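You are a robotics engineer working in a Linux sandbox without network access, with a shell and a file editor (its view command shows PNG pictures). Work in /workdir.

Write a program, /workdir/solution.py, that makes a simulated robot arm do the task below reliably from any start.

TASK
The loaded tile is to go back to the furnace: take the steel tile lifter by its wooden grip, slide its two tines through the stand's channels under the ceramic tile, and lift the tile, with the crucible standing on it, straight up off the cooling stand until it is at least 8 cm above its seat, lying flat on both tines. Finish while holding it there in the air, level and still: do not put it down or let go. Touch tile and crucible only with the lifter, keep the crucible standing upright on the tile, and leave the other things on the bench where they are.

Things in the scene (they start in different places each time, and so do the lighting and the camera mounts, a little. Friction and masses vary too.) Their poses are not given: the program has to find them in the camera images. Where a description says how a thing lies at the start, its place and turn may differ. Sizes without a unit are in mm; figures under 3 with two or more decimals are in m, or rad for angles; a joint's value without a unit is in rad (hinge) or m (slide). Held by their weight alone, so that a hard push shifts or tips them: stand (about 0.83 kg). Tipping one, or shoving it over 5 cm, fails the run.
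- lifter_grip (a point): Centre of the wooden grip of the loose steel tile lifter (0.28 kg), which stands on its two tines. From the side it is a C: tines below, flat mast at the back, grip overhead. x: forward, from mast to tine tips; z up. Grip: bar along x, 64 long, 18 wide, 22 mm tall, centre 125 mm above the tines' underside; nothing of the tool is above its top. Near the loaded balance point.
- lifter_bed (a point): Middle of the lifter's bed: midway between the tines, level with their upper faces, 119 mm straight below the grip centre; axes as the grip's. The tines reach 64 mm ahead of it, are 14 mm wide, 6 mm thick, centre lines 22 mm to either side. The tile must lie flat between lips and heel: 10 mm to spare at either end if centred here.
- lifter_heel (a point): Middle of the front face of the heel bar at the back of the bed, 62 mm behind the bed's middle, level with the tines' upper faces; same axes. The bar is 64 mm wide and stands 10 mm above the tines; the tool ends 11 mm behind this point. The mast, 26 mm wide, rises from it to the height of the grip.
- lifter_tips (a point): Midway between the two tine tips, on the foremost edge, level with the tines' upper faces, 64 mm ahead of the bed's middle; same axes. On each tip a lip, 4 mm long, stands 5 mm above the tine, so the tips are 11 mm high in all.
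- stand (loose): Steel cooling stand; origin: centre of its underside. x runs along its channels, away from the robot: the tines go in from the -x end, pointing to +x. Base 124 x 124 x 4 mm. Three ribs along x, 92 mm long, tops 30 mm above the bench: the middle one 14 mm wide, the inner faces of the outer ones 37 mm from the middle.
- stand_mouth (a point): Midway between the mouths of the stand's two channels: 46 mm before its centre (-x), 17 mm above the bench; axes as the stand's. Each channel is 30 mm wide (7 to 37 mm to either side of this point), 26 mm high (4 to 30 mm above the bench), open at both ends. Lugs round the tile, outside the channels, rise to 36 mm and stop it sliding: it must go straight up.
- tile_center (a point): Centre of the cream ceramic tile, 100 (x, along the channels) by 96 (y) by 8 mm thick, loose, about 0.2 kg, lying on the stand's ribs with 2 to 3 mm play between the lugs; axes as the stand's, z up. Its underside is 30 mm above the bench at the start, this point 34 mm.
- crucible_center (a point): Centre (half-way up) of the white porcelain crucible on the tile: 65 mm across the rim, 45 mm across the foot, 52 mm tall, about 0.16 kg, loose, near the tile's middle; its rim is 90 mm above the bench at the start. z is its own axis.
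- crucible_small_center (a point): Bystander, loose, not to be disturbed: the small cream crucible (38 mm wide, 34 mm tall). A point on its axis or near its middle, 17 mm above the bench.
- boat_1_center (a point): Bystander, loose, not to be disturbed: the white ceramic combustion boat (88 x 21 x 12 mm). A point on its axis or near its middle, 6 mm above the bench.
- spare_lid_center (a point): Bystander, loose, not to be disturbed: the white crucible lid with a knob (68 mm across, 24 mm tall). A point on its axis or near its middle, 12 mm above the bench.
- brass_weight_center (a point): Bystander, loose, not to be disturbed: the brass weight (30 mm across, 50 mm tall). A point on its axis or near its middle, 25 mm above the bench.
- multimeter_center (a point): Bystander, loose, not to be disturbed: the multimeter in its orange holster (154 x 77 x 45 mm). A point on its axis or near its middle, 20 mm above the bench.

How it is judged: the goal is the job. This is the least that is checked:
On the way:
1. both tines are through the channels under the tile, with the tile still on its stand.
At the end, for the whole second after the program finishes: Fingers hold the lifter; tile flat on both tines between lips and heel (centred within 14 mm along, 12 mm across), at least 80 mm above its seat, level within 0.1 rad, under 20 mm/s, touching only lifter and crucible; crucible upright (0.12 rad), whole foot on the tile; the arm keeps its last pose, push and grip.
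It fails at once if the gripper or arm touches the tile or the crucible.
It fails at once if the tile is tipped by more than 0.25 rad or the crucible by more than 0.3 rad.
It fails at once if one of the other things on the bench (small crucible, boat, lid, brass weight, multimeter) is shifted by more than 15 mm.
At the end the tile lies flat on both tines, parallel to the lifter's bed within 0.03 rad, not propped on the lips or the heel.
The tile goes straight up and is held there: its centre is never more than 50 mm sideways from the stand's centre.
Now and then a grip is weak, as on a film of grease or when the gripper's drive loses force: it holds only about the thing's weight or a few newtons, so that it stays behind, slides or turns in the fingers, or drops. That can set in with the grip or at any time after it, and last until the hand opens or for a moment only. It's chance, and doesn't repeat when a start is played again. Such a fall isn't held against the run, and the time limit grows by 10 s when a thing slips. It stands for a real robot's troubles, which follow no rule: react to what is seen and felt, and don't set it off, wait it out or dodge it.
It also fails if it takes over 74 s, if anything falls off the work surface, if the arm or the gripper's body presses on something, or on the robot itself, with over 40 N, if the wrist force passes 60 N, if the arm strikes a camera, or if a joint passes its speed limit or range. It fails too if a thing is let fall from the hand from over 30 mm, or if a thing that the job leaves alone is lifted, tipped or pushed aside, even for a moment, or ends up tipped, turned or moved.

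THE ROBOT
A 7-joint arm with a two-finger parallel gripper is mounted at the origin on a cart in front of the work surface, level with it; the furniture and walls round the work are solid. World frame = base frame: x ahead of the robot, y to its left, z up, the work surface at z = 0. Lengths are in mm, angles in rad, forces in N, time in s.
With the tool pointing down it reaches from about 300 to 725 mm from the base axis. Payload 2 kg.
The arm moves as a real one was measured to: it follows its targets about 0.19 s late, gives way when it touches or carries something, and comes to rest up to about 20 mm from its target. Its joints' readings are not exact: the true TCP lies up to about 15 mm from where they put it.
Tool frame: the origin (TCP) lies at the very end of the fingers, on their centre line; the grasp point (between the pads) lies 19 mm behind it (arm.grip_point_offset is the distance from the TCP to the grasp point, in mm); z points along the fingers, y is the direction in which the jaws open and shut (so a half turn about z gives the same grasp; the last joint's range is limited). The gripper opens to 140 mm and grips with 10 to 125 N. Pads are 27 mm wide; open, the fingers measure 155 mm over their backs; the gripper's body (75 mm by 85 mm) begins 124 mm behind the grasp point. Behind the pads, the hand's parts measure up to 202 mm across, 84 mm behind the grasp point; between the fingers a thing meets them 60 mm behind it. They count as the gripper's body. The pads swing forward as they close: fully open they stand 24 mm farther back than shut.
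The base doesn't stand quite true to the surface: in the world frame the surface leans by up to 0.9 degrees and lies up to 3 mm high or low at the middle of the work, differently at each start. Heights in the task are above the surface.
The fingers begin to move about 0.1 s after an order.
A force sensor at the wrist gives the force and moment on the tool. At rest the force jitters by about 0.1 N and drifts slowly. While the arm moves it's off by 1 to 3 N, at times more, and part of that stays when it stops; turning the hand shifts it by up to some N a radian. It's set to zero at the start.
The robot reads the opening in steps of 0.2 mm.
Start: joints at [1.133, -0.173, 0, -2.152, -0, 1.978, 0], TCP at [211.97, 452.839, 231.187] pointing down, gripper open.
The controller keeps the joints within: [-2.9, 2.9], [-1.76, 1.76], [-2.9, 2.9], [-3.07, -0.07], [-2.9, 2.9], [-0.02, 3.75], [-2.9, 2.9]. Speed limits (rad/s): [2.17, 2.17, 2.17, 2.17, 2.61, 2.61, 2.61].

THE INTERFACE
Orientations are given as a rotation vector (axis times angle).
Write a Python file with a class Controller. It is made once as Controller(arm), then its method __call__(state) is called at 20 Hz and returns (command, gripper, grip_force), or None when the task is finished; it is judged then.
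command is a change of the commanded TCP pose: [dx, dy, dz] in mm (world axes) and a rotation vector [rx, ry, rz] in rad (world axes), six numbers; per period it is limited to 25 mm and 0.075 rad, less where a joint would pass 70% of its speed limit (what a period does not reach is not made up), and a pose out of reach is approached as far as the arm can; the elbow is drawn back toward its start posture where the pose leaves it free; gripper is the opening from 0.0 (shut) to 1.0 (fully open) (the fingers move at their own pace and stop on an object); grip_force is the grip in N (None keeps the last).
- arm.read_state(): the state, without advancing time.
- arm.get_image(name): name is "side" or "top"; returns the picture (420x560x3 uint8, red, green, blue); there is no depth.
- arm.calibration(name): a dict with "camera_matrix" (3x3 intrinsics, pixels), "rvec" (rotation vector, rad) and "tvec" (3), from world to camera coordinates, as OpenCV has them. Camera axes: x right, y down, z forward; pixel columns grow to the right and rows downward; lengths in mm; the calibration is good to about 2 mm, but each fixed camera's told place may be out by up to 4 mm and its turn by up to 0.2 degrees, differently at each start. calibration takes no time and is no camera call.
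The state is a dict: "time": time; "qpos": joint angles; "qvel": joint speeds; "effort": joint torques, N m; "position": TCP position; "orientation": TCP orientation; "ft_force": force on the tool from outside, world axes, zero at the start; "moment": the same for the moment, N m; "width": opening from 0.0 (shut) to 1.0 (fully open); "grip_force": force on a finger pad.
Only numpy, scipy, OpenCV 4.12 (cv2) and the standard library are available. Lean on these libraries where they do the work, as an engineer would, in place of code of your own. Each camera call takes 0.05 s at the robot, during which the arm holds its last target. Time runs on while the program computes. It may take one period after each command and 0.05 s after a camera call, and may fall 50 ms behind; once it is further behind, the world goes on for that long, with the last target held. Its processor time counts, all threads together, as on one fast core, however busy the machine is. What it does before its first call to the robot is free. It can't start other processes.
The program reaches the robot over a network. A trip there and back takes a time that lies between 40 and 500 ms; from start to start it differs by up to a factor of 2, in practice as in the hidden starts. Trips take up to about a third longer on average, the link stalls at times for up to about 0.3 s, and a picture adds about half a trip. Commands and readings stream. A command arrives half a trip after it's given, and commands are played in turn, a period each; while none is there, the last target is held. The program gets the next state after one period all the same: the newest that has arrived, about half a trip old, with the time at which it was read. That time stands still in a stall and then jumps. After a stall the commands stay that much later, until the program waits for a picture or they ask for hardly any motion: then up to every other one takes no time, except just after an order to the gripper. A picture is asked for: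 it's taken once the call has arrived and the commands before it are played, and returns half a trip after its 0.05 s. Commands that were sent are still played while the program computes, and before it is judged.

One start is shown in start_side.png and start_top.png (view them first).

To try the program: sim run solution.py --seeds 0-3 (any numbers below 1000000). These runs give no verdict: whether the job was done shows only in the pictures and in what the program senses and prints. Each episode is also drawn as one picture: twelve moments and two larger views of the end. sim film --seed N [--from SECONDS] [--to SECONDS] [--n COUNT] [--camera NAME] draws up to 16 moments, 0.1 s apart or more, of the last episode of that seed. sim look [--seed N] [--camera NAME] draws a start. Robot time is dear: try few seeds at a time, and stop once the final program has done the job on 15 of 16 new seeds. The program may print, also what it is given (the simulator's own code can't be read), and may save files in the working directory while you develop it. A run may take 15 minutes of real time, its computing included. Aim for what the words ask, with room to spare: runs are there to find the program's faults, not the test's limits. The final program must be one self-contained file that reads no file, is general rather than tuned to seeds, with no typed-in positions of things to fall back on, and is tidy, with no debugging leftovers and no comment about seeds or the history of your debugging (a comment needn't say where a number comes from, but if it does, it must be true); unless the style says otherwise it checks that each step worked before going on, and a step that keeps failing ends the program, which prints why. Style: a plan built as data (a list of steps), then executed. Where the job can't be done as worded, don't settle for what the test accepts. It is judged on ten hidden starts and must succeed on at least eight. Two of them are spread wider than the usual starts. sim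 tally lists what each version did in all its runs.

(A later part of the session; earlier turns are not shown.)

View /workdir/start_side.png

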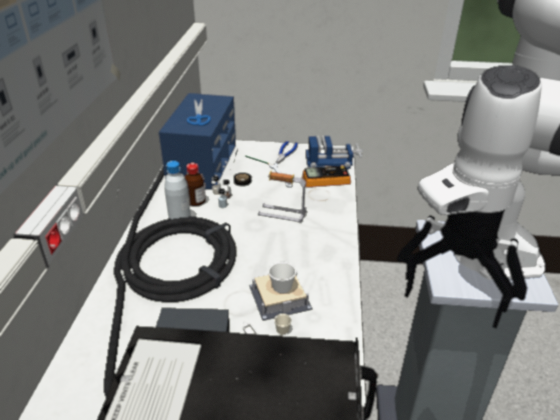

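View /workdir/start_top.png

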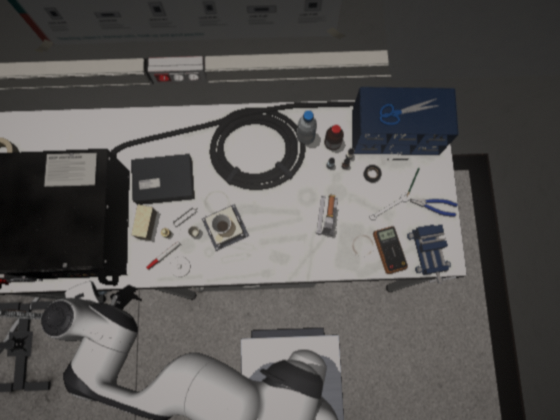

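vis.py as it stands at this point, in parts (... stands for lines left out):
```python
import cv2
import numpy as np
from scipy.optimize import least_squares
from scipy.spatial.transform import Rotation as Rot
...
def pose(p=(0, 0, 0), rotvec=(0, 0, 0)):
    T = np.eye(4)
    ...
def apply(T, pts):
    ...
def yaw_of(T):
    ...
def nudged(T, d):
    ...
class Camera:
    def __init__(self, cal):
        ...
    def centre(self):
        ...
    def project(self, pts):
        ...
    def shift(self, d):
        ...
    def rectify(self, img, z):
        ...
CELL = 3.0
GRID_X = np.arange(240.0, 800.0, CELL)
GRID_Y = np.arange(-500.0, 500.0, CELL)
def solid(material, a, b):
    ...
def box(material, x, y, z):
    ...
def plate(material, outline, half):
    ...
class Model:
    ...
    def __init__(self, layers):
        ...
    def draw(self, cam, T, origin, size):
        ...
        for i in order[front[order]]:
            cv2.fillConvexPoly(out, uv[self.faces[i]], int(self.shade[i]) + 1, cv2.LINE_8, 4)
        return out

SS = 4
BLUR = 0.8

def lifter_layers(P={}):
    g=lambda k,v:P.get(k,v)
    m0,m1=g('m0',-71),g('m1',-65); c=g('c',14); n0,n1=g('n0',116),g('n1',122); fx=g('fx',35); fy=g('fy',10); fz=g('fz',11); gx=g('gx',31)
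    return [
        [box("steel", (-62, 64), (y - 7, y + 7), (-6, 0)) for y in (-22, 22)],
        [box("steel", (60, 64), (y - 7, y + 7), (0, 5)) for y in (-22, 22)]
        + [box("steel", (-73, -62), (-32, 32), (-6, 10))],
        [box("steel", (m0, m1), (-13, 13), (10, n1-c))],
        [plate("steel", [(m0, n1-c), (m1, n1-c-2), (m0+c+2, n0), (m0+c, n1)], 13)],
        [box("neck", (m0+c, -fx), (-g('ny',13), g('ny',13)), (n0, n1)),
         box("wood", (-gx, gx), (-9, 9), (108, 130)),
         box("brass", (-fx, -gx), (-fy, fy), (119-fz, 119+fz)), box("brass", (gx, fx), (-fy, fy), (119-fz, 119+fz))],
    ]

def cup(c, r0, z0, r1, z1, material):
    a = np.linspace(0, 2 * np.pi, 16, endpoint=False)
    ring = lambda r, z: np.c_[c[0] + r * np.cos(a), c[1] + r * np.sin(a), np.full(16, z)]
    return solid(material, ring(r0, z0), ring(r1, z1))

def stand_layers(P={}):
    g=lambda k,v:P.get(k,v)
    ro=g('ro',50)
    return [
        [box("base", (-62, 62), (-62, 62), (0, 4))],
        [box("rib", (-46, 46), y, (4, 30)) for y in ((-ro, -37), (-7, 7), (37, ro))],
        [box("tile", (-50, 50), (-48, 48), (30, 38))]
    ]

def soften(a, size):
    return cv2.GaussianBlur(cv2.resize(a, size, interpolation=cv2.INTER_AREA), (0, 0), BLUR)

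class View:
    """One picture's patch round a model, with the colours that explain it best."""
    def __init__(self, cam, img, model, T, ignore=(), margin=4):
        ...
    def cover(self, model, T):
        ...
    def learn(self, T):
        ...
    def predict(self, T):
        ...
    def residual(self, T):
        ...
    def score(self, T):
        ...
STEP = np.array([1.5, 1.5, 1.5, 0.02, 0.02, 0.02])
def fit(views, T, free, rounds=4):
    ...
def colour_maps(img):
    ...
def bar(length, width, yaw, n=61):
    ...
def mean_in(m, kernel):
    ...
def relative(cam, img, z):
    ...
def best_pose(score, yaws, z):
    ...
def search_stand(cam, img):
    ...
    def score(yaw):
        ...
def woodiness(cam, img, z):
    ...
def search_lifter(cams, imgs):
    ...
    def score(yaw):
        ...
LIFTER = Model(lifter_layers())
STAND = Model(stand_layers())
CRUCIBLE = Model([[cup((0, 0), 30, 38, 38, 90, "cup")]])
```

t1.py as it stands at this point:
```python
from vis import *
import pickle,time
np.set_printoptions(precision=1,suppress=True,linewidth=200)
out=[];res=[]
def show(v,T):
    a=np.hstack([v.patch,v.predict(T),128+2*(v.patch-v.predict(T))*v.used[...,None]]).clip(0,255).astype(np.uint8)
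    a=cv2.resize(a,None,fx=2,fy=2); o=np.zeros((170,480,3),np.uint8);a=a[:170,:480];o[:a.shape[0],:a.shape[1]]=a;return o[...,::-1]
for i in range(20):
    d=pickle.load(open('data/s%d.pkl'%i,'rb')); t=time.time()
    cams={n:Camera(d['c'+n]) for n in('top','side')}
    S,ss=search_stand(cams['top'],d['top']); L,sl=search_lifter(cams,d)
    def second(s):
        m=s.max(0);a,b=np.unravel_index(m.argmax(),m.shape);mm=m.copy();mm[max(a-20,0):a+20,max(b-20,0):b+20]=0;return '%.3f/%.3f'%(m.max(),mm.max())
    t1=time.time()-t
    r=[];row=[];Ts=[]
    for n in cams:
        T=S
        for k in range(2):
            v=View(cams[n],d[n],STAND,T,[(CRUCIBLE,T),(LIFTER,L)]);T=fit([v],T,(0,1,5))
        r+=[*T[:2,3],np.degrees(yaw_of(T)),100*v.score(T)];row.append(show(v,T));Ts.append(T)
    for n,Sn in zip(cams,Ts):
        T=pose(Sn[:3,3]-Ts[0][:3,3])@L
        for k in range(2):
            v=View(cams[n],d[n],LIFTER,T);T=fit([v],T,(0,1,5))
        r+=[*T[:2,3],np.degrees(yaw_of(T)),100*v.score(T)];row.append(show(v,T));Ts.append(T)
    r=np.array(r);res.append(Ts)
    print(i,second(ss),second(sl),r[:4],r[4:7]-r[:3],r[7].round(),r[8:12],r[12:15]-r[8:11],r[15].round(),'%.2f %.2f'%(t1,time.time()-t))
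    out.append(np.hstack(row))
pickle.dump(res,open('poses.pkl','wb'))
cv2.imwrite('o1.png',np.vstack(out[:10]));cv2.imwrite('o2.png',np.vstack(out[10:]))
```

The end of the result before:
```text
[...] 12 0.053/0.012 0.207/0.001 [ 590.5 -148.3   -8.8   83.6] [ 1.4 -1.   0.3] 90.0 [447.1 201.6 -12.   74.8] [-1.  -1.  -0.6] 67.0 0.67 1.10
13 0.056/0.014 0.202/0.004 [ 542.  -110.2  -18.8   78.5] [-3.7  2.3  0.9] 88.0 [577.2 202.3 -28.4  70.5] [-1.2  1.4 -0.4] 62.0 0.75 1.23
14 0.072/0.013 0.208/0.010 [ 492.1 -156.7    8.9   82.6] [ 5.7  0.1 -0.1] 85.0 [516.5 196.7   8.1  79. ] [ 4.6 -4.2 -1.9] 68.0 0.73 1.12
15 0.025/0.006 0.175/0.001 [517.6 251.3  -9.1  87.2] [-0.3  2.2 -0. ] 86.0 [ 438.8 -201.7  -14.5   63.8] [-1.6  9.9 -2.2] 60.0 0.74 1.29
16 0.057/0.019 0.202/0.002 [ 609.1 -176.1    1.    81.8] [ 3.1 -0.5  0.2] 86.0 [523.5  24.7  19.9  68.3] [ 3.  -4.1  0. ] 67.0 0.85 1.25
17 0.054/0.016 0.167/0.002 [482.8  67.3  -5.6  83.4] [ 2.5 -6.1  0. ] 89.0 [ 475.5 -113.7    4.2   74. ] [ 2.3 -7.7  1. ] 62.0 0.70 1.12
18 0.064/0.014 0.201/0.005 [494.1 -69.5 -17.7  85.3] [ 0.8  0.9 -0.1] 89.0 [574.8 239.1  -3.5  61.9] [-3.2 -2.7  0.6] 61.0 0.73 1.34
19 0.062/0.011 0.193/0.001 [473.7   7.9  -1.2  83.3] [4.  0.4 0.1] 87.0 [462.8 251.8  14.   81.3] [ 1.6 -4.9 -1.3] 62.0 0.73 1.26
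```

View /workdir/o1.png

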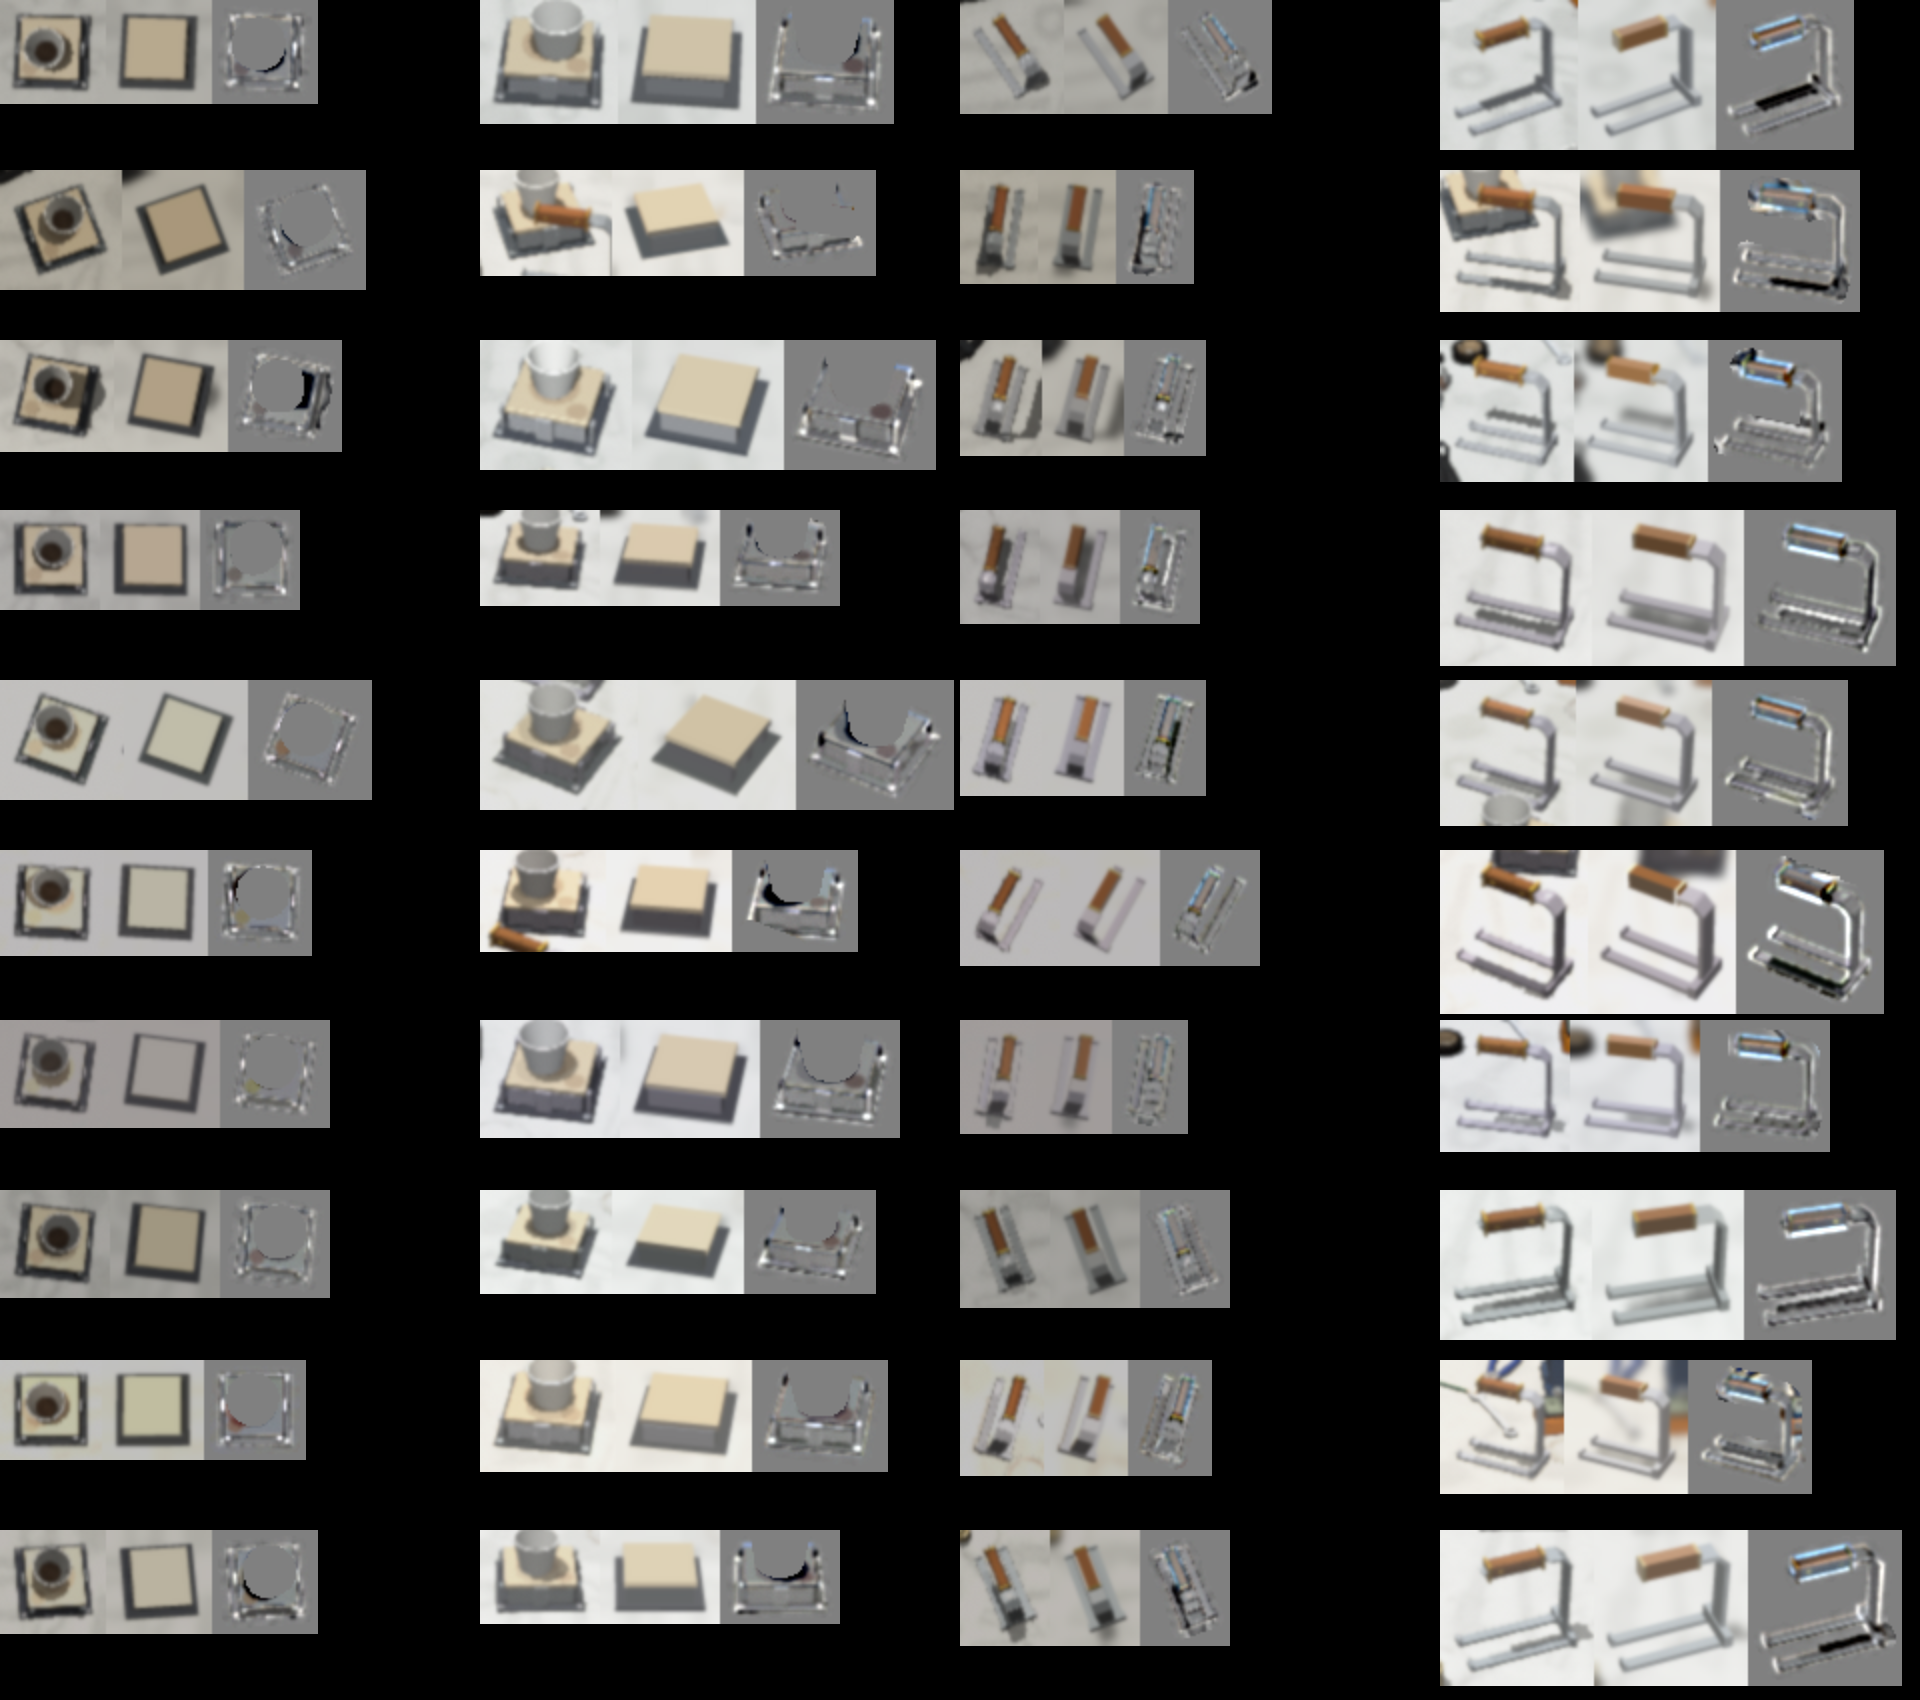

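```bash
cd /workdir; python3 - <<'E'
s=open('vis.py').read()
a=s.index('def lifter_layers');b=s.index('def cup')
s=s[:a]+'''PL=dict(m0=-70,m1=-65,my=13,c=14,ct=2,n0=116,n1=122,ny=13,fx=35,gx=31,fy=9,fz=11,ch=3,gy=9,gz=11,hz=-6,bx=38,br=3,tw=7,e=0)
def lifter_layers(P=None):
    globals().update(P or PL)
    oc=[(-gy,-gz+ch),(-gy+ch,-gz),(gy-ch,-gz),(gy,-gz+ch),(gy,gz-ch),(gy-ch,gz),(-gy+ch,gz),(-gy,gz-ch)]
    return [
        [box("steel", (-62, 64-e), (y - tw, y + tw), (-6+e, -e)) for y in (-22, 22)],
        [box("steel", (60+e, 64-e), (y - tw, y + tw), (0, 5-e)) for y in (-22, 22)]
        + [box("steel", (-73+e, -62-e), (-32+e, 32-e), (hz, 10-e))],
        [box("steel", (m0, m1), (-my, my), (10, n1-c))],
        [plate("steel", [(m0, n1-c), (m1, n1-c-ct), (m0+c+ct, n0), (m0+c, n1)], my)],
        [box("neck", (m0+c, -fx), (-ny, ny), (n0, n1)),
         solid("wood", [(-gx,y,119+z) for y,z in oc], [(gx,y,119+z) for y,z in oc]),
         box("brass", (-fx, -gx), (-fy, fy), (119-fz, 119+fz)), box("brass", (gx, fx), (-fy, fy), (119-fz, 119+fz)),
         box("neck", (fx,bx),(-br,br),(119-br,119+br))],
    ]

'''+s[b:]
a=s.index('def stand_layers');b=s.index('def soften')
s=s[:a]+'''PS=dict(bw=62,ro=48,rx=46,lx=11,l0=51,l1=55,e0=52,e1=56,ey0=38,ey1=48,bo=54,bs=3,bh=6,tx=50,ty=48,tz=38,lz=36)
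def stand_layers(P=None):
    globals().update(P or PS)
    signs=[(a,b) for a in(-1,1) for b in(-1,1)]
    return [
        [box("base", (-bw, bw), (-bw, bw), (0, 4))],
        [box("bolt", (a*bo-bs,a*bo+bs),(b*bo-bs,b*bo+bs),(4,bh)) for a,b in signs],
        [box("rib", (-rx, rx), y, (4, 30)) for y in ((-ro, -37), (-7, 7), (37, ro))],
        [box("tile", (-tx, tx), (-ty, ty), (30, tz))]
        +[box("lug", (-lx,lx),(b*l0,b*l1),(4,lz)) for b in(-1,1)]
        +[box("lug", (a*e0,a*e1),(b*ey0,b*ey1),(4,lz)) for a,b in signs]
    ]

'''+s[b:]
open('vis.py','w').write(s)
E
cat > tune.py <<'E'
import vis,sys,pickle
from vis import *
which=sys.argv[1]
res=pickle.load(open('poses.pkl','rb'));D=[pickle.load(open('data/s%d.pkl'%i,'rb')) for i in range(20)]
P=dict(vis.PL if which=='L' else vis.PS);P['BL']=0.7*5
mk=lifter_layers if which=='L' else stand_layers
items=[]
for i,d in enumerate(D):
    for k,n in enumerate(('top','side')):
        T=res[i][k+2*(which=='L')]
        items.append([View(Camera(d['c'+n]),d[n],Model(mk(P)),T,[] if which=='L' else [(CRUCIBLE,T),(LIFTER,res[i][k+2])]),T])
def setm(P):
    vis.BLUR=P['BL']/5;m=Model(mk(P))
    for v,T in items:v.model=m
def cost(P):
    setm(P);c=0
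    for (v,T),u,b in zip(items,U,B):
        v.learn(T);v.used=u;v.back=b
        c+=np.sqrt(1+(v.residual(T)/6)**2).sum()
    return c
for st in(1.5,1,1,.5,.5):
    setm(P)
    for it in items: it[1]=fit([it[0]],it[1],(0,1,5));it[0].learn(it[1])
    U=[v.used for v,T in items];B=[v.back for v,T in items]
    c=cost(P)
    for k in P:
        for sg in(1,-1):
            ok=False
            for _ in range(4):
                Q=dict(P);Q[k]+=sg*st*(.4 if k in('e','BL','tw') else 1)
                try:q=cost(Q)
                except Exception: break
                if q<c:P,c,ok=Q,q,True
                else:break
            if ok:break
    print(round(c),{k:round(v,2) for k,v in P.items()},flush=True)
E
export OMP_NUM_THREADS=1; (python3 tune.py L >L.txt 2>&1 &  python3 tune.py S > S.txt 2>&1 & wait); cat L.txt S.txt
```

```bash
cd /workdir; cat vis.py > ex1.py; cat >> ex1.py <<'E'
import pickle
class Controller:
    def __init__(s, arm):
        s.arm=arm; s.log=[]; s.pics=[]; s.g=1.0; s.f=60; s.gen=s.run(); s.cmd=None
    def __call__(s,st):
        s.st=st
        if s.cmd is None: s.cmd=pose(st['position'],st['orientation'])
        old=s.cmd.copy()
        try: next(s.gen)
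        except StopIteration:
            pickle.dump(dict(log=s.log,pics=s.pics,cal=s.cal,S=s.S,L=s.L),open('ex1.pkl','wb')); return None
        s.log.append((dict(st),s.cmd.copy()))
        return np.r_[s.cmd[:3,3]-old[:3,3],Rot.from_matrix(s.cmd[:3,:3]@old[:3,:3].T).as_rotvec()],s.g,s.f
    def snap(s,tag):
        im={n:s.arm.get_image(n) for n in('top','side')}; s.pics.append((tag,im,s.arm.read_state())); return im
    def move(s,T,t,w=1.5):
        A=s.cmd.copy(); r=Rot.from_matrix(T[:3,:3]@A[:3,:3].T).as_rotvec(); n=int(t*20)
        for i in range(1,n+1):
            u=i/n;u=u*u*(3-2*u)
            s.cmd=pose(rotvec=r*u)@A; s.cmd[:3,3]=A[:3,3]+u*(T[:3,3]-A[:3,3]); yield
        for i in range(int(w*20)): yield
    def run(s):
        s.cal={n:s.arm.calibration(n) for n in('top','side')}
        cams={n:Camera(c) for n,c in s.cal.items()}
        d=s.snap('start')
        S,_=search_stand(cams['top'],d['top']); L,_=search_lifter(cams,d)
        S=fit([View(cams['top'],d['top'],STAND,S,[(CRUCIBLE,S)])],S,(0,1,5)); L=fit([View(cams['top'],d['top'],LIFTER,L)],L,(0,1,5))
        s.S,s.L=S,L
        G=pose((0,0,100),(np.pi,0,0))
        up=lambda z:pose((0,0,z))
        yield from s.move(up(60)@s.cmd,.7,0)
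        yield from s.move(up(150)@L@G,3); s.snap('high')
        s.g=.5
        yield from s.move(up(60)@L@G,1); s.snap('hover')
        yield from s.move(L@G,1); s.snap('down')
        for g in np.linspace(.5,0,20): s.g=g; yield
        yield from s.move(s.cmd,.1,1); s.snap('closed')
        yield from s.move(up(60)@L@G,1); s.snap('lifted')
        P=S@pose((-135,0,6))
        M=L.copy();M[0,3]=P[0,3]
        yield from s.move(up(60)@M@G,1.5,0)
        yield from s.move(up(60)@P@G,3); s.snap('over')
        yield from s.move(up(25)@P@G,1); s.snap('pre')
        for k in range(3):
            yield from s.move(pose((0,2,0))@s.cmd,.1,.8)
        for k in range(3):
            yield from s.move(pose((0,-2,0))@s.cmd,.1,.8)
        f0=s.st['ft_force'][2]
        for i in range(100):
            s.cmd=up(-.5)@s.cmd; yield
            if s.st['ft_force'][2]-f0>4: break
        yield from s.move(s.cmd,.1,1); s.snap('touch')
        yield from s.move(up(15)@s.cmd,1); s.snap('ready')
E
sim run ex1.py --seeds 3
cat > plot.py <<'E'
import numpy as np,cv2
def plot(t,series,fn,W=1800,H=200):
    rows=[]
    for name,Y in series:
        Y=np.array(Y,float).reshape(len(t),-1);im=np.full((H,W,3),255,np.uint8);lo,hi=Y.min(),Y.max()+1e-9
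        X=(t-t[0])/(t[-1]-t[0])*(W-70)+65
        for k in range(int(t[0])+1,int(t[-1])+1):
            x=int(np.interp(k,t,X));cv2.line(im,(x,0),(x,H),(225,)*3);cv2.putText(im,str(k),(x,H-3),0,.35,(0,0,0))
        for v in np.linspace(lo,hi,5):
            y=int(H-10-(v-lo)/(hi-lo)*(H-20));cv2.line(im,(60,y),(W,y),(225,)*3);cv2.putText(im,'%.2f'%v,(0,y+4),0,.4,(0,0,0))
        for y,c in zip(Y.T,[(0,0,255),(0,150,0),(255,0,0),(0,0,0)]):
            cv2.polylines(im,[np.c_[X,H-10-(y-lo)/(hi-lo)*(H-20)].astype(np.int32)],False,c,1,cv2.LINE_AA)
        cv2.putText(im,name,(70,14),0,.5,(0,0,0));rows.append(im)
    cv2.imwrite(fn,np.vstack(rows))
E
python3 - <<'E'
from vis import *;from plot import plot;import pickle
np.set_printoptions(precision=2,suppress=True,linewidth=200)
d=pickle.load(open('ex1.pkl','rb'));L=d['log'];g=lambda k:np.array([s[k] for s,c in L]);t=g('time');C=np.array([c for s,c in L])
re=(Rot.from_rotvec(g('orientation'))*Rot.from_matrix(C[:,:3,:3]).inv()).as_rotvec()
plot(t,[('pos',g('position')),('err',np.clip(g('position')-C[:,:3,3],-15,15)),('rerr',np.clip(re,-.05,.05)),('f',g('ft_force')),('m',g('moment')),('w',g('width')*140),('gf',g('grip_force'))],'o1.png')
for tag,im,s in d['pics']:print(tag,s['time'],s['position'],s['qpos'],s['width']*140,s['ft_force'])
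cams={n:Camera(c) for n,c in d['cal'].items()}
o=[]
for tag,im,s in d['pics'][1:]:
    r=[]
    for n in cams:
        u,v=cams[n].project(s['position']-[0,0,20]).astype(int);r.append(cv2.resize(im[n][v-70:v+70,u-70:u+70,::-1],(400,400),interpolation=cv2.INTER_CUBIC))
    o.append(np.vstack(r))
o.append(o[0]*0)
cv2.imwrite('o2.png',np.vstack([np.hstack(o[:5]),np.hstack(o[5:10])]))
E
```

View /workdir/o1.png

View /workdir/o2.png

```text
/workdir/vis.py:74: RuntimeWarning: invalid value encountered in scalar divide
  n *= np.sign(n @ (f.mean(0) - centre)) / np.linalg.norm(n)
/workdir/vis.py:75: RuntimeWarning: invalid value encountered in cast
  key = (material, *np.round(n * 1.2).astype(int))
434078 {'m0': -68.5, 'm1': -65, 'my': 13, 'c': 14, 'ct': -1.0, 'n0': 117.5, 'n1': 120.5, 'ny': 13, 'fx': 35, 'gx': 32.5, 'fy': 9, 'fz': 11, 'ch': 4.5, 'gy': 9, 'gz': 11, 'hz': -4.5, 'bx': 36.5, 'br': 4.5, 'tw': 7, 'e': 1.2, 'BL': 4.1}
400773 {'m0': -67.5, 'm1': -66, 'my': 13, 'c': 13, 'ct': 0.0, 'n0': 118.5, 'n1': 120.5, 'ny': 13, 'fx': 35, 'gx': 32.5, 'fy': 9, 'fz': 11, 'ch': 4.5, 'gy': 9, 'gz': 11, 'hz': -4.5, 'bx': 35.5, 'br': 4.5, 'tw': 7, 'e': 1.6, 'BL': 4.5}
393290 {'m0': -67.5, 'm1': -66, 'my': 13, 'c': 13, 'ct': 0.0, 'n0': 118.5, 'n1': 120.5, 'ny': 12, 'fx': 35, 'gx': 32.5, 'fy': 9, 'fz': 11, 'ch': 4.5, 'gy': 9, 'gz': 11, 'hz': -4.5, 'bx': 35.5, 'br': 4.5, 'tw': 7, 'e': 1.6, 'BL': 4.5}
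392373 {'m0': -67.5, 'm1': -66, 'my': 12.5, 'c': 13, 'ct': 0.5, 'n0': 118.5, 'n1': 120.5, 'ny': 12, 'fx': 35, 'gx': 32.5, 'fy': 9, 'fz': 10.5, 'ch': 4.5, 'gy': 9, 'gz': 11, 'hz': -4.5, 'bx': 36.0, 'br': 4.5, 'tw': 7, 'e': 1.6, 'BL': 4.5}
391432 {'m0': -67.5, 'm1': -66, 'my': 12.5, 'c': 13, 'ct': 0.5, 'n0': 118.5, 'n1': 120.5, 'ny': 12, 'fx': 35, 'gx': 32.5, 'fy': 9, 'fz': 10.5, 'ch': 4.5, 'gy': 9, 'gz': 11, 'hz': -4.5, 'bx': 36.0, 'br': 4.5, 'tw': 7, 'e': 1.6, 'BL': 4.5}
303875 {'bw': 62, 'ro': 49.5, 'rx': 46, 'lx': 9.5, 'l0': 51, 'l1': 55, 'e0': 53.5, 'e1': 56, 'ey0': 38, 'ey1': 46.5, 'bo': 55.5, 'bs': 4.5, 'bh': 7.5, 'tx': 50, 'ty': 48, 'tz': 38, 'lz': 36, 'BL': 4.1}
299245 {'bw': 61, 'ro': 49.5, 'rx': 45, 'lx': 8.5, 'l0': 52, 'l1': 54, 'e0': 53.5, 'e1': 56, 'ey0': 38, 'ey1': 46.5, 'bo': 54.5, 'bs': 3.5, 'bh': 6.5, 'tx': 50, 'ty': 48, 'tz': 38, 'lz': 36, 'BL': 4.1}
288584 {'bw': 61, 'ro': 49.5, 'rx': 45, 'lx': 9.5, 'l0': 51, 'l1': 54, 'e0': 53.5, 'e1': 56, 'ey0': 38, 'ey1': 46.5, 'bo': 54.5, 'bs': 3.5, 'bh': 6.5, 'tx': 50, 'ty': 48, 'tz': 38, 'lz': 36, 'BL': 4.1}
287440 {'bw': 61, 'ro': 49.5, 'rx': 45, 'lx': 9.5, 'l0': 51.5, 'l1': 54, 'e0': 53.5, 'e1': 56, 'ey0': 38, 'ey1': 46.5, 'bo': 54.5, 'bs': 3.5, 'bh': 6.5, 'tx': 50, 'ty': 47.5, 'tz': 37.5, 'lz': 36, 'BL': 4.1}
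286547 {'bw': 61, 'ro': 49.5, 'rx': 45, 'lx': 9.5, 'l0': 51.5, 'l1': 54, 'e0': 53.5, 'e1': 56, 'ey0': 38, 'ey1': 46.5, 'bo': 54.5, 'bs': 3.5, 'bh': 6.5, 'tx': 50, 'ty': 47.5, 'tz': 37.5, 'lz': 36, 'BL': 4.1}
```

```text
seed 3: ran (41.21 s, 0.48 s of it while the program computed)
  peaks (forces smoothed over 0.04 s; joint_speed as a share of its limit): {'wrist_N': 3.47, 'joint_speed': 0.17}
seed 3 drawn, picture: /workdir/pics/film_22_3.png
1 run
start 0.3 [211.81 452.49 229.29] [ 1.13 -0.17 -0.   -2.15  0.    1.98 -0.  ] 139.977 [-0.01  0.04 -0.04]
high 6.3417 [528.61 168.33 252.87] [ 0.48 -0.01 -0.16 -1.91 -0.02  1.9   0.47] 139.977 [ 0.05 -0.39 -0.09]
hover 9.2583 [532.71 169.97 164.82] [ 0.39  0.07 -0.08 -2.04 -0.01  2.1   0.47] 70.064 [ 0.02 -0.28 -0.01]
down 12.1833 [532.45 169.88 105.45] [ 0.36  0.14 -0.05 -2.12 -0.01  2.24  0.47] 70.064 [-0.15 -0.4  -0.03]
closed 14.65 [532.87 171.14 105.81] [ 0.35  0.14 -0.04 -2.12 -0.01  2.24  0.47] 16.157 [-0.48 -0.54  0.69]
lifted 17.5083 [537.16 172.81 153.62] [ 0.35  0.07 -0.03 -2.07 -0.01  2.15  0.47] 16.157 [ 0.07 -0.52 -2.89]
over 23.8583 [ 436.83 -167.98  159.34] [-0.18 -0.2  -0.18 -2.36 -0.05  2.15 -0.31] 16.157 [ 0.43  0.14 -2.96]
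pre 26.7167 [ 441.68 -170.26  127.29] [-0.27 -0.13 -0.09 -2.38 -0.03  2.23 -0.33] 16.157 [ 0.24 -0.1  -2.77]
touch 37.0 [ 443.83 -170.85  102.34] [-0.33 -0.09 -0.03 -2.41 -0.02  2.31 -0.33] 16.157 [-1.1   0.07  2.63]
ready 39.8667 [ 443.88 -170.89  102.43] [-0.33 -0.09 -0.03 -2.41 -0.02  2.31 -0.33] 16.157 [ 0.04 -0.14 -1.03]
```

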